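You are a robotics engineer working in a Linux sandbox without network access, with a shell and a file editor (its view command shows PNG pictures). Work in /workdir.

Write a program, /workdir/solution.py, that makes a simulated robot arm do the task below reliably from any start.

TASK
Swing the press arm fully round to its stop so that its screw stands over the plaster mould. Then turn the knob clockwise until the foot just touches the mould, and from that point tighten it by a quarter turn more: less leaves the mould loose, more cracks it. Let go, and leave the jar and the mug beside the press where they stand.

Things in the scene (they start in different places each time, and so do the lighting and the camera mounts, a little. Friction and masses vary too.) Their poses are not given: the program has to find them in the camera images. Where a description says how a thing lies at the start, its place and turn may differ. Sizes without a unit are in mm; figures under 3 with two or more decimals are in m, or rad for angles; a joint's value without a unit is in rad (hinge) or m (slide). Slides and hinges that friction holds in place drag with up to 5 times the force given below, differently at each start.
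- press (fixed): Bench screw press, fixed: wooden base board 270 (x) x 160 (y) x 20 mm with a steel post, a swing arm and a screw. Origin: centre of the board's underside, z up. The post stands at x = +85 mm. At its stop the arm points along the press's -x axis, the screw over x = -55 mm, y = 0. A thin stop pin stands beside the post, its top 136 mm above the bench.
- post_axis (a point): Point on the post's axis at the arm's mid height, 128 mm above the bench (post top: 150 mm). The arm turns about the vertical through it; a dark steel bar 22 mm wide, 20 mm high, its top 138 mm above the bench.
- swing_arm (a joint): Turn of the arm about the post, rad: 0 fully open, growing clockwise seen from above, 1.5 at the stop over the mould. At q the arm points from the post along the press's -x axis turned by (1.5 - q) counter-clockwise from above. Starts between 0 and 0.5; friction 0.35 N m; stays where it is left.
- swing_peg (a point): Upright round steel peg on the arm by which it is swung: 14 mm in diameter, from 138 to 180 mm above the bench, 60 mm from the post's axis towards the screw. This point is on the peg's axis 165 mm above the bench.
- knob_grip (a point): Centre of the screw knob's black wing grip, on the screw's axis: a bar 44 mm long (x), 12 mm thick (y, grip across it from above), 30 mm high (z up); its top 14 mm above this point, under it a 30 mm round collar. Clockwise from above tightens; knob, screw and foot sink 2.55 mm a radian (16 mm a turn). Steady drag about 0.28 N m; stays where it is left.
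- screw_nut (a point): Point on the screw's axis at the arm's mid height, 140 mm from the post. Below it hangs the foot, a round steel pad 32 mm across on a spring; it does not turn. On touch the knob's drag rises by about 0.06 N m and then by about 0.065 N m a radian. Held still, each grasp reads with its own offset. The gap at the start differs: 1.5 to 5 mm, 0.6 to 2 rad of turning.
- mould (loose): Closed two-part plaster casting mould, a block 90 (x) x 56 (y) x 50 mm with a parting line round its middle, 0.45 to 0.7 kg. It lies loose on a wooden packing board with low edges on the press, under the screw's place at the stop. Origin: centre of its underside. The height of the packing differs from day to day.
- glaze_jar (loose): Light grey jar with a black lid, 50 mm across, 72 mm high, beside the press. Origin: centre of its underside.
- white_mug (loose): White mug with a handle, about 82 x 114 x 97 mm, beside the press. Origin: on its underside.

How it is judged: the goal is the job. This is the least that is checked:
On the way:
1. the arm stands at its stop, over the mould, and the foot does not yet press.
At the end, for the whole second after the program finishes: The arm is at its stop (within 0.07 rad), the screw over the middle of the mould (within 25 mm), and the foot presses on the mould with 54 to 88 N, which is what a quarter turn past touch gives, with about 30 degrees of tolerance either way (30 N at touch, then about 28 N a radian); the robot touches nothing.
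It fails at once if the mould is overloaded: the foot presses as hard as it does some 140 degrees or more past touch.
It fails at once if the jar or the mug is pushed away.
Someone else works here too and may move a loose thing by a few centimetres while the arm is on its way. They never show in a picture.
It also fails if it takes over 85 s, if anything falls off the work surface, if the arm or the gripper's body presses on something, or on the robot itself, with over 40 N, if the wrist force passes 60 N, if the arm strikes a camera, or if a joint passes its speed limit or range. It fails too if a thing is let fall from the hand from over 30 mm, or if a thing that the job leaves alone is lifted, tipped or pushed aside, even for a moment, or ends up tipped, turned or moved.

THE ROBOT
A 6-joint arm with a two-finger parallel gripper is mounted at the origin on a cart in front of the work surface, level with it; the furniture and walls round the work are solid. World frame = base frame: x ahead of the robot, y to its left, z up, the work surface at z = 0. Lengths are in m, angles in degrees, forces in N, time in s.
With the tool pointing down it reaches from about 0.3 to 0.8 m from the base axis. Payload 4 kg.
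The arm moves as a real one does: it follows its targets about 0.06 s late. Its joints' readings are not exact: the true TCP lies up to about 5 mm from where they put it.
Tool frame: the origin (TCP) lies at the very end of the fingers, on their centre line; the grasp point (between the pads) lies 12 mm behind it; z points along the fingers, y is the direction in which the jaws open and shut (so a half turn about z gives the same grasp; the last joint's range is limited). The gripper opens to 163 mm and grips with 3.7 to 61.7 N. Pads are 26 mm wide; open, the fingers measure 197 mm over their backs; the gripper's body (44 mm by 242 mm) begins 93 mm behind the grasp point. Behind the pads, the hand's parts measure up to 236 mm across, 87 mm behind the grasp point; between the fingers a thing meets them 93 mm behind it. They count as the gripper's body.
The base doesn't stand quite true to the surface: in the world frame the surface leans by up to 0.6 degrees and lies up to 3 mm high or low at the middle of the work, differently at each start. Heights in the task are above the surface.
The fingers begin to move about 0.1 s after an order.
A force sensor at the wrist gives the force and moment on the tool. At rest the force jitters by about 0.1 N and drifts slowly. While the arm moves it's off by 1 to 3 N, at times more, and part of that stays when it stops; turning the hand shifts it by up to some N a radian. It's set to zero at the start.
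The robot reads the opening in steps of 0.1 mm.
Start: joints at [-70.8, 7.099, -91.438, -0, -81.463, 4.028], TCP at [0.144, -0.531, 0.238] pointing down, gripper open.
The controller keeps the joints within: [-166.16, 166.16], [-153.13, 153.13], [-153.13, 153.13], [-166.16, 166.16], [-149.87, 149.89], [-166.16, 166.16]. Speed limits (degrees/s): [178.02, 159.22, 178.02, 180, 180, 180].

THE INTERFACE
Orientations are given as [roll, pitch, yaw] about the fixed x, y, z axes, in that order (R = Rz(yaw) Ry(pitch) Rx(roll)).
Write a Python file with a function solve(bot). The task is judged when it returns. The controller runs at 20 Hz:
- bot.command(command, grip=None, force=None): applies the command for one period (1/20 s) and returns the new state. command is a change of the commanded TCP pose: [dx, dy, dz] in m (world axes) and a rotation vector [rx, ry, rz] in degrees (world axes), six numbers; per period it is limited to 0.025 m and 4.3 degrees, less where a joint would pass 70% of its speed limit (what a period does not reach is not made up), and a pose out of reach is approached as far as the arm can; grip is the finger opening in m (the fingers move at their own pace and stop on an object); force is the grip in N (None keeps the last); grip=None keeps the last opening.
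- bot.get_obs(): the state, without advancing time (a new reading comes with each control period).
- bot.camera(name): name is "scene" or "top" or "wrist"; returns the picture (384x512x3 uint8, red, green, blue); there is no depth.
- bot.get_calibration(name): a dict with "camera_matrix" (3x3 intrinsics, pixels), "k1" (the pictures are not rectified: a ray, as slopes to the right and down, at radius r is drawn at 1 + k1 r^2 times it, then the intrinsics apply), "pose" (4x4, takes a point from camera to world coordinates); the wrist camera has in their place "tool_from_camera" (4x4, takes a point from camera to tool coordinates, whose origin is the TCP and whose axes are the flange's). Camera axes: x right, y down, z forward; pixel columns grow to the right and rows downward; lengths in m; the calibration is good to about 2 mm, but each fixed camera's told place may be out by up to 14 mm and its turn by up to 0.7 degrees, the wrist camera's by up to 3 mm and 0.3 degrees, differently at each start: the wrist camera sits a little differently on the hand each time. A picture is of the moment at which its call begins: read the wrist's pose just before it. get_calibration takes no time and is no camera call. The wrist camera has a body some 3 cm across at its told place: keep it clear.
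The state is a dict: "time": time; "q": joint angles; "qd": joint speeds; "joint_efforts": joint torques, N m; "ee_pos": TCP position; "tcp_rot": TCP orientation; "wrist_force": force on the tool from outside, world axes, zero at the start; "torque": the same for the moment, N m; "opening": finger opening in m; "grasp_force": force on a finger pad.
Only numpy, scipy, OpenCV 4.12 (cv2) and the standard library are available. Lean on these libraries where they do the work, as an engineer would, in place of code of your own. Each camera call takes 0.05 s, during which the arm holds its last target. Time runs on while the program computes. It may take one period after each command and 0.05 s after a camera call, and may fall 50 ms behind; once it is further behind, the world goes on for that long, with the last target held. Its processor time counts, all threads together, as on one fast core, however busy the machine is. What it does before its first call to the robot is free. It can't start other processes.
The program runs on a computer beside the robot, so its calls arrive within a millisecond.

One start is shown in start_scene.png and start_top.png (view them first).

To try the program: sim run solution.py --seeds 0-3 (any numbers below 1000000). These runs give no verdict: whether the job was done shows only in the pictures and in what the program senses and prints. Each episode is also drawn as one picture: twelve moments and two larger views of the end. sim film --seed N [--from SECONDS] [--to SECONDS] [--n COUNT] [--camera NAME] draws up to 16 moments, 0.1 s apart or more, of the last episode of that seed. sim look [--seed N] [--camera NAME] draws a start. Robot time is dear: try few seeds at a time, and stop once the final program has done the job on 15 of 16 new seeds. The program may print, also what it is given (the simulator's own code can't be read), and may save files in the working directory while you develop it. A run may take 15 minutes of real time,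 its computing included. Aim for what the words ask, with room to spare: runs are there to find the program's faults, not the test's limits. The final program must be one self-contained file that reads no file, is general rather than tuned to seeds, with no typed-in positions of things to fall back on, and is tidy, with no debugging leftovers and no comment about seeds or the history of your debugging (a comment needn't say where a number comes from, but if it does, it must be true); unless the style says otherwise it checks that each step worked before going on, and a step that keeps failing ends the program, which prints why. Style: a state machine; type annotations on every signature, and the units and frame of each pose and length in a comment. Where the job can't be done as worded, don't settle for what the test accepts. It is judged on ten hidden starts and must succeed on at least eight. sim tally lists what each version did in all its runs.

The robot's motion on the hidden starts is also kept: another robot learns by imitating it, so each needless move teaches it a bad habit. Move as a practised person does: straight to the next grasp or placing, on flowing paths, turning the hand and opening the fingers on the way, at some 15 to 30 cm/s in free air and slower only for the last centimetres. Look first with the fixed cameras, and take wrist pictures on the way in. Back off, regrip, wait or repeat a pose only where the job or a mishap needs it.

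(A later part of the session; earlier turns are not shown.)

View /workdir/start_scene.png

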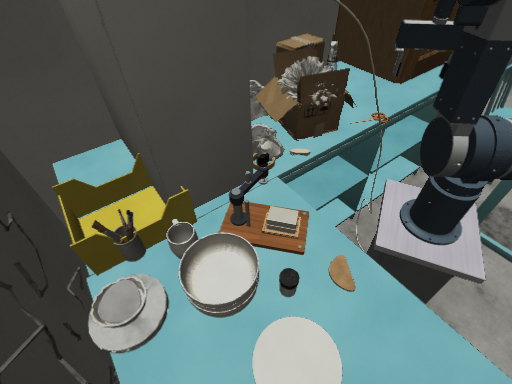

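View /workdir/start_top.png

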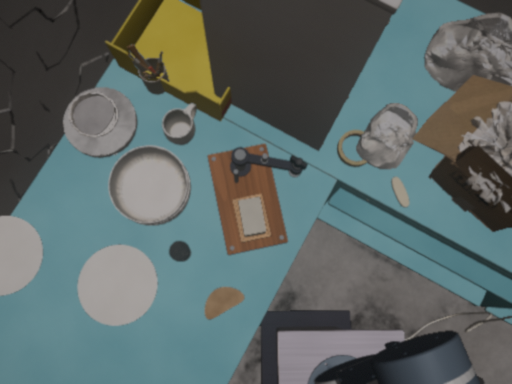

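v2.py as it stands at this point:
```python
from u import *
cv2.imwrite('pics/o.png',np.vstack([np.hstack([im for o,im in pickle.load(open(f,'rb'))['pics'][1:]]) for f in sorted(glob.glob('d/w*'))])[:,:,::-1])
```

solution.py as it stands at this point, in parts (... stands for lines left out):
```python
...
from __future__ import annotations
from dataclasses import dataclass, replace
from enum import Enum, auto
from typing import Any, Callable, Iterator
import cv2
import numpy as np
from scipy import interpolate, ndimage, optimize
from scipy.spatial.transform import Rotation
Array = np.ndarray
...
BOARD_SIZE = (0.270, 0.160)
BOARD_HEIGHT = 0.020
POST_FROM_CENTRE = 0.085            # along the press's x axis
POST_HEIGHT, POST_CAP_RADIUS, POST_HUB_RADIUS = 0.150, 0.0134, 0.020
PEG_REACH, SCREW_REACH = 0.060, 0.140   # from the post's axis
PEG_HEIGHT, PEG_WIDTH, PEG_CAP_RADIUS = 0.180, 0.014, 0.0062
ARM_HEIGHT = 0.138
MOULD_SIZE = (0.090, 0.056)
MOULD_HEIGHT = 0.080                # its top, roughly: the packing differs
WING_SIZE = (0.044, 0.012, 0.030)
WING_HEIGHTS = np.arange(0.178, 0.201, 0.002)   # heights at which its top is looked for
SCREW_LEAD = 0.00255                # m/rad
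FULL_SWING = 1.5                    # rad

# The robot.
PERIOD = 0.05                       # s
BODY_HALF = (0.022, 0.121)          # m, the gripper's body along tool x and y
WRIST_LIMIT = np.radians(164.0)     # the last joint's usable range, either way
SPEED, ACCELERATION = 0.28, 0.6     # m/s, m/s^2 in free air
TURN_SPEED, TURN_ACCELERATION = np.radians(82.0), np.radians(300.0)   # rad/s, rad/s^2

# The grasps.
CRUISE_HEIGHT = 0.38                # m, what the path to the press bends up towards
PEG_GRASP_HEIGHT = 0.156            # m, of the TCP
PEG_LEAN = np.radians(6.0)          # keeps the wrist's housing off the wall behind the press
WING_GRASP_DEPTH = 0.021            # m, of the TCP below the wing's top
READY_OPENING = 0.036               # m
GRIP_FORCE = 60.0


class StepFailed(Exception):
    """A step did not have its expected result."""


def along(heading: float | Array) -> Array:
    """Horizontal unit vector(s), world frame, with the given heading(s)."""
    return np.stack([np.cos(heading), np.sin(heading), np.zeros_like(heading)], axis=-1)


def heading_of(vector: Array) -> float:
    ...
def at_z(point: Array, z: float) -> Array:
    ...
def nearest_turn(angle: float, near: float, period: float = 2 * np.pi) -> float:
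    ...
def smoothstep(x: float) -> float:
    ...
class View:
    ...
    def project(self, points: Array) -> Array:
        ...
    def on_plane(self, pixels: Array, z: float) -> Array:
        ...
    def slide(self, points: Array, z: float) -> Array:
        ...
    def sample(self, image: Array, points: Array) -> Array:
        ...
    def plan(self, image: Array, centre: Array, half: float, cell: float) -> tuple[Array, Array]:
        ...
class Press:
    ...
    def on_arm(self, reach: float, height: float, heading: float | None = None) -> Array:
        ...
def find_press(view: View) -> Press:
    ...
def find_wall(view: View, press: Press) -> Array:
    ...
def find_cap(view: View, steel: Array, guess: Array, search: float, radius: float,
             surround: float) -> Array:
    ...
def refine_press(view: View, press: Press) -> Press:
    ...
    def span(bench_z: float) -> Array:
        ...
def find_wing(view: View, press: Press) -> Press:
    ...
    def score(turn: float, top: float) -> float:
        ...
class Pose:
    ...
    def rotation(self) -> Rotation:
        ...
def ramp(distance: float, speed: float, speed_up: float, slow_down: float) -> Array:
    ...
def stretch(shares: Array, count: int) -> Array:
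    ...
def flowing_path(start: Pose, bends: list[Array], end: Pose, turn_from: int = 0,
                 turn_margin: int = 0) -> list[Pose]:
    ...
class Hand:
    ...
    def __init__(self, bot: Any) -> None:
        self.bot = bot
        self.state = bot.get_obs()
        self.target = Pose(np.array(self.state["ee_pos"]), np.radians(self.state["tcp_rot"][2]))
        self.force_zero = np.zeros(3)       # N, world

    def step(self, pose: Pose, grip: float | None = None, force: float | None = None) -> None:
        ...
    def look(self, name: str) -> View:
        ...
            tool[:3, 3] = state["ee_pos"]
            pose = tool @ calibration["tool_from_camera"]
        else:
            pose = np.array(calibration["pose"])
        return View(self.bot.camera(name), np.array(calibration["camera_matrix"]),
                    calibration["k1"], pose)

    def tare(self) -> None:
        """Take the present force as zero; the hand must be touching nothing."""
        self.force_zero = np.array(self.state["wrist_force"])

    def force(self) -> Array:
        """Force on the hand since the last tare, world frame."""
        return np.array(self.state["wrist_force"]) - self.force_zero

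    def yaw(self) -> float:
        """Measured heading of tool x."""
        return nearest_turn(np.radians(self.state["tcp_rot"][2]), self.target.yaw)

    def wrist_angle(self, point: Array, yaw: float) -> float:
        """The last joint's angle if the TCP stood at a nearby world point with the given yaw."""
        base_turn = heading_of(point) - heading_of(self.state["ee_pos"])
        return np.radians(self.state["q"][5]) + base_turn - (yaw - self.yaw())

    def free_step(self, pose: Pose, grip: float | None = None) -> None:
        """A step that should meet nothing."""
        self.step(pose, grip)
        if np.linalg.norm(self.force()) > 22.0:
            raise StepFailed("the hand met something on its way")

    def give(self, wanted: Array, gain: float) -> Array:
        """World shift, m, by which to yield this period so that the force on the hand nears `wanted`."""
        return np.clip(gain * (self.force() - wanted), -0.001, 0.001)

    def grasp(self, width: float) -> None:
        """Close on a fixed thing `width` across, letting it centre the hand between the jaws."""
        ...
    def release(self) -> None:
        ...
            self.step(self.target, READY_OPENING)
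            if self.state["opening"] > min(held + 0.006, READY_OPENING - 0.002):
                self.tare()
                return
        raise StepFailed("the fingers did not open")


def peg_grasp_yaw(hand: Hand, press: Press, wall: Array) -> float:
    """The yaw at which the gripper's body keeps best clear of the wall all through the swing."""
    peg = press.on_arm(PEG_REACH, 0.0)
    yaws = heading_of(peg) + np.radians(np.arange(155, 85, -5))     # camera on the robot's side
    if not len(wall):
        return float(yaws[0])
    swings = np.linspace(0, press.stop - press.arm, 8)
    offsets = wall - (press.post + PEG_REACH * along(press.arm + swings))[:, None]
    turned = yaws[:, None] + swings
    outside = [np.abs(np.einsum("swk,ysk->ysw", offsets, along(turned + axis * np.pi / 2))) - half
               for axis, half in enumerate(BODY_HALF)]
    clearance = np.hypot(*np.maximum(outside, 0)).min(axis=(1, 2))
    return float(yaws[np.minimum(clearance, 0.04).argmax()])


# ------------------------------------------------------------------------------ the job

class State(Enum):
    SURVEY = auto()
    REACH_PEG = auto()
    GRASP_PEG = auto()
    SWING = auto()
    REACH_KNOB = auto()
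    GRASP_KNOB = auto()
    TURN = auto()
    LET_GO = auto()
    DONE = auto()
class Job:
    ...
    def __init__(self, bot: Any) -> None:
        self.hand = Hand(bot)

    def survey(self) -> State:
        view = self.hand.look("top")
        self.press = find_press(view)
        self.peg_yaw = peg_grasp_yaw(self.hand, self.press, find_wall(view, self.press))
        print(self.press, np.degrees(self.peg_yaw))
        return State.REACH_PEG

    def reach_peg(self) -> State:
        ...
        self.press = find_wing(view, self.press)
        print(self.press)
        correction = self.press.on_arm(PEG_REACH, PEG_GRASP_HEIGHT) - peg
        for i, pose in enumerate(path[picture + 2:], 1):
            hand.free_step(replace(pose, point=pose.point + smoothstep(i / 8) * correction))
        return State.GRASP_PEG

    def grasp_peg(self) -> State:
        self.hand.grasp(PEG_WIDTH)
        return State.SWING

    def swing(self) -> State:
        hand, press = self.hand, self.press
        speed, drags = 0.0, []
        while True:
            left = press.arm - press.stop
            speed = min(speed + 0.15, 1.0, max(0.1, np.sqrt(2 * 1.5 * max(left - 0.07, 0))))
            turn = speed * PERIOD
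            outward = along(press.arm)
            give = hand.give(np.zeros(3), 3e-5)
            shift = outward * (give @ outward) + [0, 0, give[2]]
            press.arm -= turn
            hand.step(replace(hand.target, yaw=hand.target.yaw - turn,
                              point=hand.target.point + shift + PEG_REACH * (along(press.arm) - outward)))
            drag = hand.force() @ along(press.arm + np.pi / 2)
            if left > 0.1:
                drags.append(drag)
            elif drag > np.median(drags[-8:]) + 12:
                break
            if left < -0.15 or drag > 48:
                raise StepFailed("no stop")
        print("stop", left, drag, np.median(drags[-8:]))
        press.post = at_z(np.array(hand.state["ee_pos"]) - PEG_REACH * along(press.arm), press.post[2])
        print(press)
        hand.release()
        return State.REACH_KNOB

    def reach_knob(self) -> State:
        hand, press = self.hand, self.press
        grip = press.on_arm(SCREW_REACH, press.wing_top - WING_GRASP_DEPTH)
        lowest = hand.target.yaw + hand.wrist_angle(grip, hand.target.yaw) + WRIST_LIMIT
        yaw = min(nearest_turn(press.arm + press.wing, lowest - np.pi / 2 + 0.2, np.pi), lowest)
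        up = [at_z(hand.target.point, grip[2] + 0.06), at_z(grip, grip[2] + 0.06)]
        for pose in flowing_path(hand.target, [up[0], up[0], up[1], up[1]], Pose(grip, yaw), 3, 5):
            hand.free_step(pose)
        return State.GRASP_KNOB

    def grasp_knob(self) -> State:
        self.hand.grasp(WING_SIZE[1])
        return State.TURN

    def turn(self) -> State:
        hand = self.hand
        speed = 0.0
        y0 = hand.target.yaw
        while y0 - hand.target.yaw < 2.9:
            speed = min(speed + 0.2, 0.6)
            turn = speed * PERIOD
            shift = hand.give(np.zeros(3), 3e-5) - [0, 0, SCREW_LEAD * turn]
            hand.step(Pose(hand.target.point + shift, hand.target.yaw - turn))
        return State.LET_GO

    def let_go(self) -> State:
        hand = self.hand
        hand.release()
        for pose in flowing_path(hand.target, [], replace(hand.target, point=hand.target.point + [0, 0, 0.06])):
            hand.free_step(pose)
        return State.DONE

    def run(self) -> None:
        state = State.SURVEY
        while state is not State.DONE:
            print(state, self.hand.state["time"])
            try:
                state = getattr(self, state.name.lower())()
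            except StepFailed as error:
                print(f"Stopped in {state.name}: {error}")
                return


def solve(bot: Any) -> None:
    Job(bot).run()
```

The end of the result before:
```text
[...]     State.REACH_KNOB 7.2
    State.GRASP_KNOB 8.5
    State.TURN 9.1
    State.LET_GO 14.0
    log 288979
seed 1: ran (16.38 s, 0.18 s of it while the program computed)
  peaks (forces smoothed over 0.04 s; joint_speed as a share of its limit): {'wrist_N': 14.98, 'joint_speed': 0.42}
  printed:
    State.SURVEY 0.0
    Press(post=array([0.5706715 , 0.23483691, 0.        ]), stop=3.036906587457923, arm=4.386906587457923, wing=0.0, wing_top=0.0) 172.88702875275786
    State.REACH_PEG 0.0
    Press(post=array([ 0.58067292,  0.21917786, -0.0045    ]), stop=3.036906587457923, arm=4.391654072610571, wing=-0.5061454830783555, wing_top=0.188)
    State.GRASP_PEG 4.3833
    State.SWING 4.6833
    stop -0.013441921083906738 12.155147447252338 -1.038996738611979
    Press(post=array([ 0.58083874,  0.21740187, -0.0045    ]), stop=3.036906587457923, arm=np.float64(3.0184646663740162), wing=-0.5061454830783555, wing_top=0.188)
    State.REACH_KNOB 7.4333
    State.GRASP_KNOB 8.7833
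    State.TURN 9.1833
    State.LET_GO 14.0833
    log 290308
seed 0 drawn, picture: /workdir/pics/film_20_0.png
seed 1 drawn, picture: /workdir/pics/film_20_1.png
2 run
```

```bash
cd /workdir; python3 -c "import matplotlib; print(matplotlib.__version__)"; cat > pl.py <<'E'
import sys,pickle,numpy as np,cv2
def chart(x,ys,title,w=620,h=260):
    im=np.full((h,w,3),255,np.uint8); a=np.array(ys,float); lo,hi=a.min(),a.max()+1e-6; x=np.array(x,float)
    X=lambda v:(45+(v-x.min())/(np.ptp(x)+1e-9)*(w-50));Y=lambda v:(h-18-(v-lo)/(hi-lo)*(h-36))
    for v in np.linspace(lo,hi,6): cv2.line(im,(45,int(Y(v))),(w,int(Y(v))),(225,)*3);cv2.putText(im,f'{v:.3g}',(0,int(Y(v))),0,.38,(0,0,0))
    for v in np.linspace(x.min(),x.max(),9): cv2.line(im,(int(X(v)),0),(int(X(v)),h),(225,)*3);cv2.putText(im,f'{v:.3g}',(int(X(v))-18,h-3),0,.38,(0,0,0))
    for y,c in zip(a,[(0,0,220),(0,150,0),(220,0,0),(0,0,0)]): cv2.polylines(im,[np.c_[X(x),Y(y)].astype(np.int32)],False,c,1,cv2.LINE_AA)
    cv2.putText(im,title,(60,12),0,.45,(0,0,0));return im
if __name__=='__main__':
  rows=[]
  for k in sys.argv[1:]:
    L=pickle.load(open(f'd/r{k}.pkl','rb'))['log']; L2=[l for l in L if l[2]['time']>3.5]
    g=lambda n,L=L2:np.array([l[2][n] for l in L]); t=g('time')
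    T=[l for l in L if any(n in('turn','feel_touch','tighten','turn_knob') for n in l[3])]
    yaw=-np.unwrap(np.radians(g('tcp_rot',T)[:,2]))
    rows.append(np.hstack([chart(t,g('wrist_force').T,k+' F'),chart(t,[g('opening')*1000,g('grasp_force'),g('torque')[:,2]*100],'open, grip, Mz'),chart(yaw-yaw[0],[g('torque',T)[:,2].clip(np.percentile(g('torque',T)[:,2],4)-.02)],'Mz')]))
  cv2.imwrite('pics/o.png',np.vstack(rows))
E
python3 pl.py 288979 290308
```

View /workdir/pics/o.png

View /workdir/pics/film_20_1.png

```text
Traceback (most recent call last):
  File "<string>", line 1, in <module>
    import matplotlib; print(matplotlib.__version__)
    ^^^^^^^^^^^^^^^^^
ModuleNotFoundError: No module named 'matplotlib'
```

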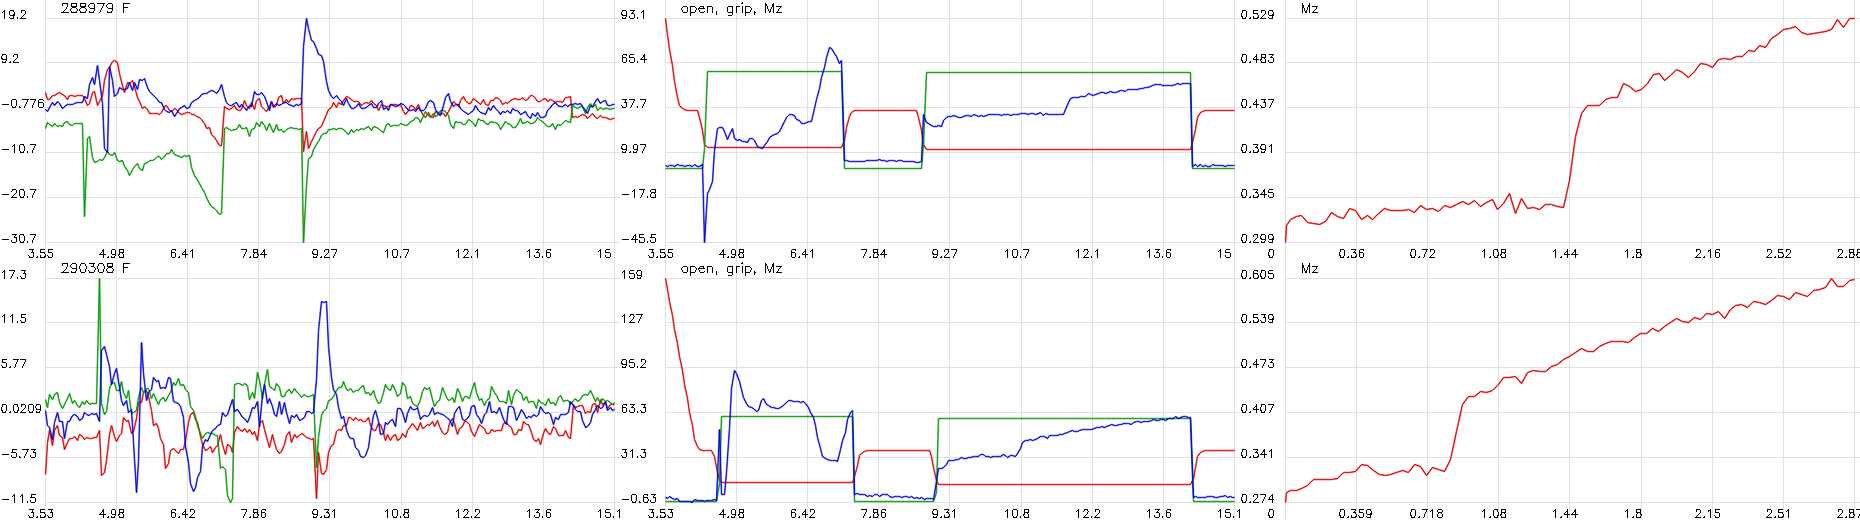

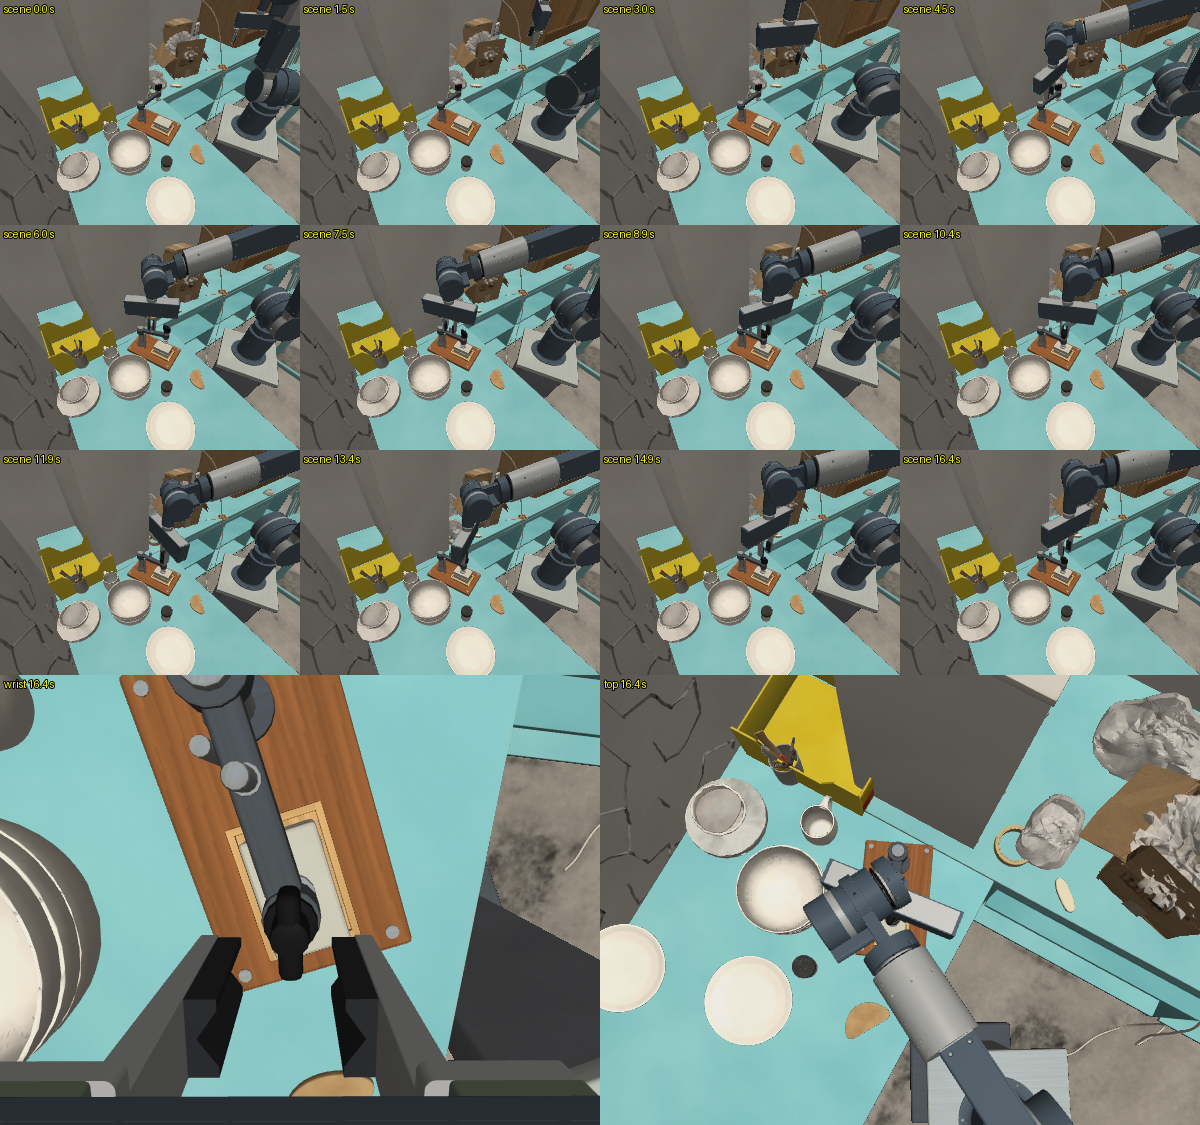

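```bash
cd /workdir; cat > tb.py <<'E'
import sys,pickle,numpy as np
np.set_printoptions(precision=2,suppress=True,linewidth=200,floatmode='fixed')
L=pickle.load(open(f'd/r{sys.argv[1]}.pkl','rb'))['log']
for c,g,o,n in L:
    if float(sys.argv[2])<=o['time']<=float(sys.argv[3]): print(f"{o['time']:.2f}",n[1][:6],o['ee_pos']*1000,f"{o['tcp_rot'][2]:.1f} op{o['opening']*1000:.1f} g{o['grasp_force']:.0f}",o['wrist_force'].round(1),o['torque'])
E
python3 tb.py 288979 4.0 9.7; python3 tb.py 288979 13.9 14.2; python3 tb.py 290308 8.7 9.6;python3 tb.py 290308 14 14.3
```

```text
4.00 free_s [477.64 160.32 158.71] 173.0 op36.1 g0 [ 1.10 -3.90 -0.20] [-0.14  0.03  0.02]
4.05 free_s [477.61 160.47 157.01] 173.0 op36.1 g0 [ 2.00 -4.40 -0.10] [-0.14  0.04  0.02]
4.10 free_s [477.60 160.61 156.09] 173.0 op36.0 g0 [ 2.00 -4.70 -0.10] [-0.14  0.03  0.01]
4.15 grasp [477.63 160.73 155.87] 173.0 op36.0 g0 [ 1.80 -4.40  0.10] [-0.15  0.03  0.03]
4.20 grasp [477.65 160.81 155.88] 173.0 op36.0 g0 [ 1.90 -4.40  0.30] [-0.14  0.04  0.01]
4.25 grasp [477.65 160.87 155.88] 173.0 op31.7 g0 [ 2.00 -4.40  0.30] [-0.14  0.03  0.01]
4.30 grasp [477.66 160.91 155.89] 173.0 op23.8 g0 [ 2.00 -4.40  0.40] [-0.15  0.03  0.03]
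4.35 grasp [477.58 160.70 155.89] 173.0 op14.8 g12 [  1.20 -25.10   1.60] [-4.74  0.29 -0.45]
4.40 grasp [477.36 160.27 155.86] 173.0 op13.3 g60 [-0.20 -7.70  1.20] [-0.70  0.37 -0.15]
4.45 swing [477.36 160.27 155.84] 173.0 op13.3 g60 [ 0.20 -7.30  4.30] [-0.68  0.28 -0.13]
4.50 swing [477.35 160.29 155.83] 172.5 op13.3 g60 [  2.60 -11.80   5.90] [-1.59 -0.22 -0.08]
4.55 swing [477.32 160.32 155.84] 171.6 op13.3 g60 [  2.80 -12.90   4.30] [-1.88 -0.09  0.11]
4.60 swing [476.81 160.98 155.83] 170.4 op13.3 g60 [ -0.30 -12.80   8.70] [-1.84  0.43  0.25]
4.65 swing [475.77 162.37 155.85] 168.7 op13.3 g60 [  0.70 -12.30   5.20] [-1.66  0.32  0.25]
4.70 swing [474.44 164.28 155.89] 166.5 op13.3 g60 [  1.80 -12.60   0.10] [-1.48 -0.01  0.25]
4.75 swing [472.94 166.64 155.95] 164.0 op13.3 g60 [  5.20 -11.80  -9.90] [-1.27 -0.50  0.23]
4.80 swing [471.41 169.37 155.96] 161.3 op13.3 g60 [  7.70 -10.40 -10.90] [-1.18 -1.00  0.18]
4.85 swing [470.18 171.83 155.88] 158.5 op13.3 g60 [  8.10 -11.20   8.40] [-1.34 -1.33  0.21]
4.90 swing [469.06 174.36 155.91] 155.7 op13.3 g60 [  9.40 -11.50   5.30] [-1.39 -1.38  0.25]
4.95 swing [467.93 177.33 155.94] 152.8 op13.3 g60 [  9.60 -10.70   1.80] [-1.45 -1.40  0.18]
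5.00 swing [467.01 180.13 155.95] 150.0 op13.3 g60 [  9.30 -12.60   2.30] [-1.59 -1.27  0.17]
5.05 swing [466.26 182.91 155.96] 147.1 op13.3 g60 [  6.70 -12.90   3.60] [-1.69 -1.04  0.18]
5.10 swing [465.64 185.76 155.98] 144.2 op13.3 g60 [  4.20 -12.50   3.30] [-1.76 -0.82  0.17]
5.15 swing [465.16 188.67 155.99] 141.4 op13.3 g60 [  2.60 -13.80   3.20] [-1.82 -0.70  0.17]
5.20 swing [464.83 191.59 156.01] 138.5 op13.3 g60 [  4.80 -14.90   3.60] [-1.87 -0.67  0.16]
5.25 swing [464.65 194.52 156.04] 135.6 op13.3 g60 [  4.50 -15.80   4.90] [-1.91 -0.64  0.18]
5.30 swing [464.60 197.45 156.06] 132.8 op13.3 g60 [  5.20 -14.50   3.00] [-1.92 -0.62  0.19]
5.35 swing [464.71 200.31 156.08] 130.0 op13.3 g60 [  3.80 -13.90   4.80] [-1.95 -0.48  0.17]
5.40 swing [464.95 203.03 156.09] 127.4 op13.3 g60 [  1.40 -13.20   3.20] [-2.00 -0.27  0.14]
5.45 swing [465.26 205.50 156.11] 125.0 op13.3 g60 [  0.60 -14.20   5.50] [-1.98 -0.05  0.13]
5.50 swing [465.65 207.68 156.12] 122.9 op13.3 g60 [ -0.90 -14.70   5.40] [-1.93  0.12  0.12]
5.55 swing [466.04 209.57 156.14] 120.9 op13.3 g60 [ -0.60 -13.10   5.70] [-1.82  0.24  0.14]
5.60 swing [466.44 211.20 156.16] 119.2 op13.3 g60 [ -1.30 -13.00   3.70] [-1.70  0.34  0.16]
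5.65 swing [466.81 212.58 156.17] 117.8 op13.3 g60 [ -2.10 -12.60   2.80] [-1.57  0.43  0.19]
5.70 swing [467.15 213.72 156.18] 116.5 op13.3 g60 [ -2.00 -12.50   2.20] [-1.46  0.53  0.20]
5.75 swing [467.45 214.66 156.20] 115.5 op13.3 g60 [ -2.10 -12.30   1.70] [-1.36  0.59  0.21]
5.80 swing [467.68 215.37 156.19] 114.8 op13.3 g60 [ -2.20 -11.60   1.00] [-1.31  0.63  0.22]
5.85 swing [467.85 215.86 156.20] 114.3 op13.3 g60 [ -2.30 -11.70   0.50] [-1.28  0.62  0.23]
5.90 swing [467.96 216.16 156.21] 113.9 op13.3 g60 [ -1.80 -12.20   0.30] [-1.29  0.52  0.25]
5.95 swing [468.03 216.38 156.22] 113.6 op13.3 g60 [ -0.60 -11.80  -1.20] [-1.26  0.40  0.29]
6.00 swing [468.10 216.58 156.22] 113.3 op13.3 g60 [ -0.40 -11.00  -1.60] [-1.18  0.36  0.32]
6.05 swing [468.19 216.79 156.22] 113.0 op13.3 g60 [ -1.40 -10.90  -1.80] [-1.11  0.45  0.34]
6.10 swing [468.28 217.03 156.22] 112.7 op13.3 g60 [ -1.70 -10.10  -1.30] [-1.04  0.55  0.33]
6.15 swing [468.39 217.36 156.23] 112.4 op13.3 g60 [ -0.90 -11.30  -2.70] [-1.17  0.37  0.33]
6.20 swing [468.53 217.72 156.23] 112.1 op13.3 g60 [ -1.30 -11.50  -2.10] [-1.21  0.43  0.30]
6.25 swing [468.65 218.00 156.23] 111.9 op13.3 g60 [ -2.10 -11.60  -0.90] [-1.22  0.51  0.30]
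6.30 swing [468.76 218.28 156.22] 111.6 op13.3 g60 [ -2.30 -11.90  -0.90] [-1.23  0.54  0.28]
6.35 swing [468.88 218.57 156.23] 111.3 op13.3 g60 [ -2.00 -11.50  -0.30] [-1.25  0.54  0.28]
6.40 swing [468.99 218.85 156.23] 111.0 op13.3 g60 [ -1.90 -11.70  -1.00] [-1.27  0.52  0.28]
6.45 swing [469.10 219.13 156.23] 110.7 op13.3 g60 [ -1.80 -11.50  -0.80] [-1.28  0.51  0.29]
6.50 swing [469.17 219.32 156.22] 110.4 op13.3 g60 [ -2.30 -14.20   0.40] [-1.80  0.52  0.29]
6.55 swing [469.16 219.32 156.22] 110.2 op13.3 g60 [ -2.20 -15.90   0.80] [-2.07  0.48  0.37]
6.60 swing [469.15 219.32 156.23] 109.9 op13.3 g60 [ -2.80 -16.60   1.10] [-2.23  0.62  0.43]
6.65 swing [469.14 219.32 156.22] 109.6 op13.3 g60 [ -3.00 -17.70   1.40] [-2.48  0.70  0.50]
6.70 swing [469.13 219.32 156.22] 109.3 op13.3 g60 [ -3.30 -18.60   2.20] [-2.70  0.81  0.56]
6.75 swing [469.12 219.32 156.22] 109.1 op13.3 g60 [ -4.40 -19.70   2.40] [-2.90  0.93  0.62]
6.80 swing [469.10 219.32 156.23] 108.8 op13.3 g60 [ -5.40 -20.90   2.30] [-3.09  1.03  0.69]
6.85 swing [469.09 219.31 156.23] 108.5 op13.3 g60 [ -5.20 -22.10   2.70] [-3.32  1.11  0.75]
6.90 swing [469.07 219.34 156.23] 108.2 op13.3 g60 [ -6.70 -22.70   3.10] [-3.45  1.22  0.74]
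6.95 swing [469.06 219.37 156.23] 107.9 op13.3 g60 [ -7.40 -23.20   2.80] [-3.56  1.37  0.71]
7.00 swing [469.04 219.40 156.23] 107.6 op13.3 g60 [ -8.20 -23.70   2.40] [-3.67  1.52  0.69]
7.05 releas [469.03 219.42 156.22] 107.4 op13.3 g60 [ -9.10 -24.50   3.20] [-3.71  1.69  0.65]
7.10 releas [469.01 219.43 156.21] 107.4 op13.3 g60 [ -9.30 -24.40   4.30] [-3.83  1.69  0.67]
7.15 releas [469.59 220.92 156.29] 107.1 op17.5 g0 [-0.50 -5.40  1.60] [-0.13  0.06  0.05]
7.20 releas [470.36 222.62 156.64] 107.1 op25.4 g0 [-0.90 -5.30  0.40] [-0.08  0.03  0.05]
7.25 free_s [470.75 223.23 157.21] 107.2 op32.2 g0 [-1.20 -5.60 -0.30] [-0.11  0.06  0.04]
7.30 free_s [471.25 223.86 157.90] 107.2 op34.7 g0 [-1.10 -6.00 -0.20] [-0.13  0.07  0.04]
7.35 free_s [471.36 224.24 159.12] 107.1 op35.6 g0 [-0.30 -5.70  0.10] [-0.10  0.06  0.04]
7.40 free_s [470.82 224.03 161.80] 107.2 op35.8 g0 [-1.30 -5.60  0.30] [-0.13  0.07  0.04]
7.45 free_s [470.49 224.11 166.45] 107.7 op36.0 g0 [-1.50 -4.50 -0.60] [-0.12  0.07  0.04]
7.50 free_s [470.37 224.77 173.15] 108.7 op36.0 g0 [-1.20 -5.50 -0.20] [-0.11  0.05  0.05]
7.55 free_s [470.04 225.76 181.52] 110.4 op36.0 g0 [ 0.70 -5.30 -0.80] [-0.11  0.04  0.05]
7.60 free_s [468.90 226.83 191.19] 112.7 op36.0 g0 [-0.30 -5.20 -1.30] [-0.12  0.01  0.05]
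7.65 free_s [466.39 227.95 201.69] 115.5 op36.0 g0 [-1.00 -7.20 -0.20] [-0.18 -0.05  0.05]
7.70 free_s [461.36 230.74 212.08] 118.8 op36.0 g0 [ 0.30 -5.60 -0.50] [-0.23 -0.04  0.05]
7.75 free_s [453.84 235.70 220.65] 122.4 op36.0 g0 [-1.10 -5.50  2.80] [-0.18 -0.04  0.05]
7.80 free_s [443.93 240.92 225.29] 126.3 op36.0 g0 [ 0.80 -4.20  2.10] [-0.16  0.01  0.05]
7.85 free_s [432.79 245.22 226.17] 130.2 op36.0 g0 [ 1.10 -5.00  2.10] [-0.15  0.03  0.05]
7.90 free_s [421.74 248.46 224.33] 134.2 op36.0 g0 [-0.60 -3.80  2.50] [-0.18  0.09  0.05]
7.95 free_s [412.91 251.65 220.54] 138.0 op36.0 g0 [-1.20 -4.80  1.80] [-0.17  0.10  0.05]
8.00 free_s [406.64 254.41 215.07] 141.6 op36.0 g0 [-1.70 -5.80  0.70] [-0.15  0.09  0.05]
8.05 free_s [402.66 256.08 208.25] 144.7 op36.0 g0 [-0.50 -4.30 -1.30] [-0.15  0.05  0.05]
8.10 free_s [400.54 256.94 201.30] 147.1 op36.0 g0 [ 0.50 -5.30  0.70] [-0.19  0.02  0.05]
8.15 free_s [399.35 257.74 194.60] 148.9 op36.0 g0 [-0.70 -6.40 -0.40] [-0.19  0.00  0.05]
8.20 free_s [398.78 258.38 188.40] 150.0 op36.0 g0 [-0.20 -4.60  0.10] [-0.18 -0.01  0.04]
8.25 free_s [398.65 258.67 182.85] 150.5 op36.0 g0 [ 1.40 -6.00 -0.20] [-0.18 -0.01  0.05]
8.30 free_s [398.63 258.52 177.80] 150.7 op36.0 g0 [ 1.90 -5.60 -0.20] [-0.17 -0.03  0.05]
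8.35 free_s [398.42 258.05 173.41] 150.7 op36.0 g0 [ 0.20 -6.40  0.40] [-0.18 -0.03  0.04]
8.40 free_s [398.15 257.46 169.90] 150.7 op36.0 g0 [ 1.00 -5.60  0.40] [-0.18 -0.02  0.04]
8.45 free_s [397.99 256.96 167.40] 150.6 op36.0 g0 [ 0.30 -5.40 -0.00] [-0.19 -0.03  0.04]
8.50 free_s [397.97 256.59 165.91] 150.6 op36.0 g0 [ 1.30 -5.20 -0.40] [-0.18 -0.04  0.05]
8.55 grasp [398.06 256.38 165.35] 150.6 op36.0 g0 [ 1.10 -5.30 -0.50] [-0.18 -0.03  0.04]
8.60 grasp [398.22 256.28 165.34] 150.6 op36.0 g0 [ 1.20 -5.30  0.00] [-0.18 -0.04  0.04]
8.65 grasp [398.33 256.20 165.34] 150.5 op31.7 g0 [ 1.20 -5.70 -0.20] [-0.18 -0.03  0.04]
8.70 grasp [398.41 256.14 165.34] 150.5 op23.8 g0 [ 1.20 -5.30  0.00] [-0.18 -0.03  0.04]
8.75 grasp [397.08 254.72 165.10] 150.6 op14.9 g15 [-10.60 -30.70  12.80] [-5.54  2.71  0.33]
8.80 grasp [396.22 253.27 164.93] 150.5 op11.8 g60 [ -6.10 -18.00  19.20] [-2.78  1.49  0.28]
8.85 grasp [396.30 253.10 164.97] 150.5 op11.8 g60 [ -9.80 -12.20  16.80] [-1.56  2.26  0.28]
8.90 grasp [396.25 253.07 165.00] 150.5 op11.8 g60 [ -8.20 -11.80  14.10] [-1.44  1.92  0.27]
8.95 grasp [396.21 253.02 165.00] 150.6 op11.8 g60 [ -7.50 -10.20  14.00] [-1.09  1.70  0.26]
9.00 grasp [396.18 252.98 165.02] 150.6 op11.8 g60 [-6.00 -9.10 12.30] [-0.84  1.46  0.26]
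9.05 grasp [396.16 252.94 165.04] 150.6 op11.8 g60 [-5.40 -8.20 11.10] [-0.63  1.31  0.27]
9.10 grasp [396.14 252.91 165.04] 150.6 op11.8 g60 [-4.90 -7.00 10.80] [-0.45  1.21  0.26]
9.15 turn [396.12 252.88 165.06] 150.5 op11.8 g60 [-3.80 -6.60  9.60] [-0.32  1.04  0.30]
9.20 turn [396.08 252.86 165.08] 150.0 op11.8 g60 [-2.40 -6.50  5.00] [-0.22  0.73  0.32]
9.25 turn [396.04 252.83 165.06] 148.9 op11.8 g60 [-1.30 -5.60  3.00] [-0.14  0.47  0.32]
9.30 turn [396.01 252.81 165.00] 147.3 op11.8 g60 [-0.70 -5.70  1.60] [-0.09  0.30  0.32]
9.35 turn [395.99 252.78 164.93] 145.7 op11.8 g60 [ 0.40 -5.40  1.20] [-0.06  0.18  0.33]
9.40 turn [395.96 252.77 164.86] 144.0 op11.8 g60 [-0.80 -5.60  1.90] [-0.08  0.14  0.32]
9.45 turn [395.94 252.75 164.78] 142.2 op11.8 g60 [ 0.40 -5.40  1.30] [-0.09  0.08  0.32]
9.50 turn [395.93 252.74 164.71] 140.5 op11.8 g60 [-0.00 -5.40  0.50] [-0.10  0.02  0.32]
9.55 turn [395.90 252.72 164.63] 138.8 op11.8 g60 [ 0.90 -5.60 -0.30] [-0.12 -0.02  0.32]
9.60 turn [395.89 252.70 164.57] 137.1 op11.8 g60 [ 1.80 -6.40  1.30] [-0.14 -0.04  0.33]
9.65 turn [395.87 252.69 164.49] 135.4 op11.8 g60 [ 1.40 -6.70  0.10] [-0.15 -0.07  0.33]
9.70 turn [395.85 252.67 164.41] 133.6 op11.8 g60 [ 1.00 -5.70 -1.00] [-0.16 -0.10  0.32]
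13.90 turn [394.52 253.25 158.30] -11.0 op11.9 g60 [ 0.60 -4.90 -0.60] [-0.66 -0.50  0.52]
13.95 turn [394.52 253.27 158.23] -12.7 op11.9 g60 [ 0.30 -4.40 -0.50] [-0.66 -0.54  0.53]
14.00 turn [394.51 253.29 158.16] -14.5 op11.9 g60 [ 1.50 -3.70  0.00] [-0.67 -0.58  0.53]
14.05 releas [394.51 253.31 158.10] -15.8 op11.9 g60 [ 1.60 -3.90 -0.50] [-0.69 -0.60  0.52]
14.10 releas [394.51 253.31 158.08] -16.2 op11.9 g60 [ 1.70 -4.10 -0.10] [-0.70 -0.61  0.53]
14.15 releas [394.43 253.42 158.06] -16.4 op16.1 g0 [-2.90 -0.30 -0.10] [-0.03  0.10  0.01]
14.20 releas [394.25 253.68 158.06] -16.4 op24.1 g0 [-2.70 -0.70  0.10] [-0.04  0.11  0.03]
8.73 free_s [441.90 236.14 165.09] 144.1 op36.0 g0 [-2.70  2.00 -0.90] [0.01 0.03 0.03]
8.78 free_s [441.75 235.68 163.96] 144.0 op36.0 g0 [-2.90  2.30 -0.60] [0.01 0.02 0.01]
8.83 grasp [441.82 235.39 163.69] 144.0 op36.0 g0 [-3.20  2.10  0.10] [0.00 0.04 0.02]
8.88 grasp [441.99 235.23 163.68] 144.0 op36.0 g0 [-3.30  2.10  0.10] [0.01 0.02 0.02]
8.93 grasp [442.12 235.12 163.69] 144.0 op31.7 g0 [-3.40  2.30 -0.10] [0.01 0.02 0.02]
8.98 grasp [442.22 235.02 163.69] 144.0 op23.8 g0 [-3.30  2.40 -0.00] [0.00 0.02 0.01]
9.03 grasp [442.14 234.82 163.67] 144.0 op14.6 g6 [-11.10  -7.10   4.20] [-1.95  1.75  0.14]
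9.08 grasp [441.31 234.01 163.48] 144.0 op11.9 g59 [-5.10 -3.20 10.50] [-1.16  0.38  0.23]
9.13 grasp [441.41 233.91 163.45] 144.0 op11.9 g59 [-7.80 -0.30 14.20] [-0.57  1.06  0.23]
9.18 grasp [441.42 233.89 163.46] 144.0 op11.9 g59 [-8.00  0.10 14.20] [-0.46  1.13  0.24]
9.23 turn [441.40 233.88 163.45] 143.9 op11.9 g59 [-7.20  0.60 14.20] [-0.39  0.97  0.26]
9.28 turn [441.35 233.85 163.50] 143.4 op11.9 g59 [-5.10  1.50  8.50] [-0.24  0.51  0.29]
9.33 turn [441.33 233.83 163.49] 142.3 op11.9 g59 [-4.20  1.60  4.50] [-0.14  0.23  0.29]
9.38 turn [441.31 233.82 163.45] 140.8 op11.9 g59 [-4.10  2.10  3.00] [-0.05 -0.01  0.29]
9.43 turn [441.30 233.81 163.38] 139.1 op11.9 g59 [-2.40  2.90  2.40] [-0.00 -0.13  0.29]
9.48 turn [441.29 233.81 163.31] 137.4 op11.9 g59 [-2.10  3.20  0.70] [ 0.03 -0.22  0.30]
9.53 turn [441.29 233.81 163.26] 135.7 op11.9 g59 [-2.30  3.30 -0.80] [ 0.04 -0.28  0.31]
9.58 turn [441.30 233.81 163.19] 134.0 op11.9 g59 [-1.70  4.00 -0.60] [ 0.05 -0.32  0.31]
14.03 turn [441.78 233.17 156.80] -18.9 op12.0 g59 [-3.00  1.50 -0.20] [-0.06  1.57  0.60]
14.08 turn [441.76 233.17 156.73] -20.7 op12.0 g59 [-2.30  1.50 -0.30] [-0.07  1.58  0.60]
14.13 releas [441.76 233.16 156.67] -22.0 op12.0 g59 [-3.20  1.60  0.00] [-0.05  1.61  0.59]
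14.18 releas [441.78 233.17 156.64] -22.4 op12.0 g59 [-3.30  1.10  1.40] [-0.11  1.83  0.60]
14.23 releas [442.86 233.71 156.69] -22.7 op16.4 g0 [1.00 1.50 0.90] [ 0.01 -0.03  0.03]
14.28 releas [443.35 233.86 156.71] -22.8 op24.2 g0 [0.60 1.80 0.40] [0.01 0.01 0.03]
```

```bash
cd /workdir; cat > ed.py <<'E'
s=open('solution.py').read()
def rep(a,b,new):
    global s
    i=s.index(a); j=s.index(b,i) if b else len(s); s=s[:i]+new+s[j:]
rep('GRIP_FORCE = 60.0','\n\nclass StepFailed','''CLEAR_OPENING = 0.062               # m, lets the fingers turn round the wing
CENTRING_FORCE, GRIP_FORCE = 8.0, 60.0
YIELD_GAIN = 4e-5                   # m a period for each N on the hand
WING_SQUARING = 0.17                # rad by which the closing jaws may square the wing up

# The swing.
SWING_SPEED, STOP_SPEED = 1.1, 0.22     # rad/s: in the open, and into the stop
STOP_ZONE = 0.10                    # rad either side of where the stop is seen
STOP_MOMENT = 0.6                   # rise in drag about the post that tells of the stop

# The tightening.
KNOB_SPEED = 0.8                    # rad/s
SEATING_FORCE = 4.0                 # holds the arm against its stop meanwhile
TOUCH_RANGE = (0.33, 2.25)          # rad of turning within which the foot must touch
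TOUCH_WINDOW = 0.2                  # rad over which the drag is averaged either side of a step
TOUCH_STEP = 0.035                  # least step in drag that counts as the touch
TIGHTENING = np.pi / 2              # rad past the touch
ATTEMPTS = 3                        # failures in one state that end the program
''')
s=s.replace('''BODY_HALF =''','''SENSOR_SETBACK = 0.19               # m, from the TCP back along tool z to the force sensor
BODY_HALF =''',1)
s=s.replace('''        self.force_zero = np.zeros(3)       # N, world
''','''        self.start_yaw = self.target.yaw
        self.fixed_offset = np.zeros(3)     # N, world: the force sensor's offset...
        self.turning_offset = 0j            # N, x + iy: ...and the part that turns with the hand
''')
rep('    def tare(self)','    def yaw(self)','''    def tare(self) -> None:
        """Take the present force as zero; the hand must be touching nothing."""
        reading = self.state["wrist_force"]
        chord = np.exp(1j * self.yaw()) - np.exp(1j * self.start_yaw)
        if abs(chord) > 1.0:
            self.turning_offset = complex(reading[0], reading[1]) / chord
        self.fixed_offset = self.fixed_offset + self.force()

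    def force(self) -> Array:
        """Force on the hand from what it touches, world frame."""
        offset = self.turning_offset * (np.exp(1j * self.yaw()) - np.exp(1j * self.start_yaw))
        return self.state["wrist_force"] - self.fixed_offset - [offset.real, offset.imag, 0.0]

    def moment_about(self, point: Array) -> float:
        """Counter-clockwise moment on the hand about the vertical through a world point."""
        sensor = self.state["ee_pos"] - self.target.rotation().apply([0.0, 0.0, SENSOR_SETBACK])
        return float(self.state["torque"][2] + np.cross(sensor - point, self.force())[2])

''')
rep('    def give(self','def peg_grasp_yaw','''    def give(self, wanted: Array | float = 0.0) -> Array:
        """World shift by which to yield this period, so that the force nears `wanted` (world)."""
        return np.clip(YIELD_GAIN * (self.force() - wanted), -0.001, 0.001)

    def grasp(self, width: float) -> None:
        """Close softly on a fixed thing `width` across, let it centre the hand, then grip it."""
        self.tare()
        jaws = along(self.target.yaw + np.pi / 2)
        force = CENTRING_FORCE
        for _ in range(50):
            shift = 2 * jaws * (self.give() @ jaws)
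            self.step(replace(self.target, point=self.target.point + shift), 0.0, force)
            if self.state["opening"] < width + 0.002:
                force = GRIP_FORCE
            if self.state["grasp_force"] > 0.8 * GRIP_FORCE:
                break
        if not self.holds(width):
            raise StepFailed(f"the fingers closed to {1000 * self.state['opening']:.0f} mm "
                             f"on a thing of {1000 * width:.0f} mm")

    def holds(self, width: float) -> bool:
        """Whether the fingers grip a thing `width` across."""
        return (abs(self.state["opening"] - width) < 0.004
                and self.state["grasp_force"] > 0.5 * GRIP_FORCE)

    def release(self, opening: float = READY_OPENING) -> None:
        """Start the fingers towards an opening, and wait until they are nearly there."""
        for _ in range(30):
            self.step(self.target, opening)
            if self.state["opening"] > opening - 0.012:
                self.tare()
                return
        raise StepFailed("the fingers did not open")


def find_touch(turns: list[float], drags: list[float]) -> float | None:
    """The turn of the knob at which its drag stepped up, if it has."""
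    spacing = 0.01
    grid = np.arange(TOUCH_RANGE[0] - TOUCH_WINDOW,
                     min(turns[-1], TOUCH_RANGE[1] + TOUCH_WINDOW), spacing)
    n = round(TOUCH_WINDOW / spacing)
    if len(grid) <= 2 * n:
        return None
    drag = np.interp(grid, np.maximum.accumulate(turns), ndimage.median_filter(drags, 3))
    steps = np.correlate(drag, np.repeat([-1.0, 1.0], n) / n)
    return float(grid[steps.argmax() + n]) if steps.max() > TOUCH_STEP else None


''')
rep('    def grasp_peg(self)',None,'''    def grasp_peg(self) -> State:
        aimed = self.hand.target.point
        self.hand.grasp(PEG_WIDTH)
        self.press.post = self.press.post + self.hand.target.point - aimed
        return State.SWING

    def swing(self) -> State:
        """Lead the peg round the post, the hand turning with it, until the stop is felt."""
        hand, press = self.hand, self.press
        speed, drags, reached = 0.0, [], []
        while True:
            left = press.arm - press.stop
            braking = np.sqrt(STOP_SPEED ** 2 + 2 * 2.5 * max(left - STOP_ZONE / 2, 0.0))
            speed = min(speed + 4.0 * PERIOD, SWING_SPEED, braking)
            outward, give = along(press.arm), hand.give()
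            press.arm -= speed * PERIOD
            shift = (PEG_REACH * (along(press.arm) - outward) + outward * (give @ outward)
                     + [0.0, 0.0, give[2]])
            hand.step(replace(hand.target, point=hand.target.point + shift,
                              yaw=hand.target.yaw - speed * PERIOD))
            reached.append(nearest_turn(heading_of(hand.state["ee_pos"] - press.post), press.arm))
            drag = hand.moment_about(press.post)
            if not hand.holds(PEG_WIDTH):
                raise StepFailed("the peg slipped from the fingers")
            if np.linalg.norm(hand.force()) > 48.0:
                raise StepFailed("the arm is blocked")
            if reached[-1] - press.stop > STOP_ZONE or len(drags) < 3:
                drags.append(drag)
            elif (drag > np.median(drags[-8:]) + STOP_MOMENT
                  and reached[-3] - reached[-1] < 0.6 * STOP_SPEED * PERIOD):
                break
            elif reached[-1] - press.stop < -STOP_ZONE:
                raise StepFailed("the arm met no stop")
        print("stop", left, reached[-1]-press.stop, drag, np.median(drags[-8:]))
        press.arm = press.stop = (press.stop + reached[-1]) / 2
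        hand.release()
        return State.REACH_KNOB

    def reach_knob(self) -> State:
        """Hop over to the wing, winding the wrist back as far as the wing's turn allows."""
        hand, press = self.hand, self.press
        wing = press.on_arm(SCREW_REACH, press.wing_top - WING_GRASP_DEPTH)
        wound = hand.yaw() + hand.wrist_angle(wing, hand.yaw()) + WRIST_LIMIT
        yaw = nearest_turn(press.arm + press.wing, wound + WING_SQUARING - np.pi / 2, np.pi)
        bends = 2 * [at_z(hand.target.point, wing[2] + 0.06)] + 2 * [at_z(wing, wing[2] + 0.06)]
        for pose in flowing_path(hand.target, bends, Pose(wing, min(yaw, wound)), 3, 5):
            hand.free_step(pose)
        return State.GRASP_KNOB

    def grasp_knob(self) -> State:
        a=self.hand.target.point
        self.hand.grasp(WING_SIZE[1])
        print('centring',(self.hand.target.point-a)*1000, self.hand.state['q'][5])
        return State.TURN

    def turn(self) -> State:
        """Turn the knob steadily, feel for the touch, and stop a quarter turn after it."""
        hand = self.hand
        seating = SEATING_FORCE * along(self.press.stop + np.pi / 2)    # world, on the hand
        origin = hand.yaw() + self.turned       # the yaw at which the knob counts as unturned
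        speed = 0.0
        while True:
            left = np.inf if self.touch is None else (self.touch + TIGHTENING
                                                      - (origin - hand.target.yaw))
            room = WRIST_LIMIT - hand.wrist_angle(hand.target.point, hand.target.yaw)
            if min(left, room) < 0.002:
                break
            speed = min(speed + 4.0 * PERIOD, KNOB_SPEED, np.sqrt(2 * 3.0 * min(left, room)))
            turn = min(speed * PERIOD, left, room)
            shift = hand.give(seating) - [0.0, 0.0, SCREW_LEAD * turn]
            hand.step(Pose(hand.target.point + shift, hand.target.yaw - turn))
            if not hand.holds(WING_SIZE[1]):
                raise StepFailed("the knob slipped from the fingers")
            if self.turned == 0.0:
                self.turns.append(origin - hand.yaw())
                self.drags.append(hand.state["torque"][2])
                self.touch = find_touch(self.turns, self.drags)
            if self.touch is None and min(room, sum((*TOUCH_RANGE[1:], TOUCH_WINDOW)) - self.turns[-1]) < 0.05:
                raise StepFailed("the foot was not felt to touch the mould")
        self.turned = origin - hand.target.yaw
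        print('touch',self.touch,self.turned)
        return State.LET_GO if left < 0.1 else State.REGRIP

    def regrip(self) -> State:
        """The wrist has run out: take the wing again half a turn back."""
        hand = self.hand
        hand.release(CLEAR_OPENING)
        for pose in flowing_path(hand.target, [], replace(hand.target, yaw=hand.target.yaw + np.pi)):
            hand.free_step(pose)
        return State.GRASP_KNOB

    def let_go(self) -> State:
        hand = self.hand
        hand.release()
        above = replace(hand.target, point=hand.target.point + [0.0, 0.0, 0.05])
        for pose in flowing_path(hand.target, [], above):
            hand.free_step(pose)
        return State.DONE

    def run(self) -> None:
        state = State.SURVEY
        while state is not State.DONE:
            try:
                state = getattr(self, state.name.lower())()
            except StepFailed as error:
                print(f"Stopped in {state.name}: {error}")
                return


def solve(bot: Any) -> None:
    Job(bot).run()
''')
s=s.replace("    LET_GO = auto()","    REGRIP = auto()\n    LET_GO = auto()")
s=s.replace("""        self.hand = Hand(bot)
""","""        self.hand = Hand(bot)
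        self.turned = 0.0
        self.touch = None
        self.turns, self.drags = [], []
""")
s=s.replace("        print(self.press, np.degrees(self.peg_yaw))\n","")
open('solution.py','w').write(s)
w=open('wrap.txt').read().replace("    try: _solve(B())\n","    try: _solve(B()); B().camera('top'); B().camera('scene'); B().camera('wrist')\n").replace("    class B","    first=1\n    class B")
open('wrap.txt','w').write(w)
E
python3 ed.py; cat solution.py wrap.txt > dbg.py; rm d/r*; sim run dbg.py --seeds 2-5 | tee out.txt; python3 pl.py $(grep -oP 'log \K\d+' out.txt)
```

View /workdir/pics/o.png

```text
seed 2: ran (14.85 s)
  peaks (forces smoothed over 0.04 s; joint_speed as a share of its limit): {'wrist_N': 23.74, 'joint_speed': 0.42}
  printed:
    Press(post=array([ 0.57009877,  0.26801452, -0.002     ]), stop=2.978689886028791, arm=4.277008161476354, wing=-0.4014257279586958, wing_top=0.186)
    stop -0.04899525324885268 0.025028465870080563 1.6316192454319598 1.021499353467175
    centring [-0.00661815 -0.01075066  0.        ] -110.60020744628153
    touch 1.490000000000001 3.0607963267948977
    log 269350
seed 3: ran (14.7 s, 0.05 s of it while the program computed)
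  peaks (forces smoothed over 0.04 s; joint_speed as a share of its limit): {'wrist_N': 17.53, 'joint_speed': 0.48}
  printed:
    Press(post=array([ 0.5353096 ,  0.19415857, -0.003     ]), stop=3.1930683075722572, arm=4.479413008194349, wing=-0.33161255787892263, wing_top=0.188)
    stop -0.0630439797615363 0.004242623899377573 1.6273193593248836 1.001599860389605
    centring [-0.25915197 -0.90800829  0.        ] -133.78914059035935
    touch 1.330000000000001 2.9007963267948975
    log 271919
seed 4: ran (11.85 s)
  peaks (forces smoothed over 0.04 s; joint_speed as a share of its limit): {'wrist_N': 21.01, 'joint_speed': 0.48}
  printed:
    Press(post=array([ 0.58653287,  0.21893933, -0.004     ]), stop=3.246113237549429, arm=4.560615107673419, wing=-0.6108652381980153, wing_top=0.178)
    stop -0.024736097899448417 0.0036697995333656586 1.7212893380952625 0.7404481773898428
    Stopped in GRASP_KNOB: the fingers closed to 30 mm on a thing of 12 mm
    log 290398
seed 5: ran (5.05 s, 0.25 s of it while the program computed)
  peaks (forces smoothed over 0.04 s; joint_speed as a share of its limit): {'wrist_N': 2.11, 'joint_speed': 0.39}
  printed:
    Stopped in REACH_PEG: the knob does not show in the wrist picture
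    log 258307
seed 2 drawn, picture: /workdir/pics/film_24_2.png
seed 3 drawn, picture: /workdir/pics/film_24_3.png
seed 4 drawn, picture: /workdir/pics/film_24_4.png
seed 5 drawn, picture: /workdir/pics/film_24_5.png
4 run
Traceback (most recent call last):
  File "/workdir/pl.py", line 15, in <module>
    yaw=-np.unwrap(np.radians(g('tcp_rot',T)[:,2]))
                              ~~~~~~~~~~~~~~^^^^^
IndexError: too many indices for array: array is 1-dimensional, but 2 were indexed
```

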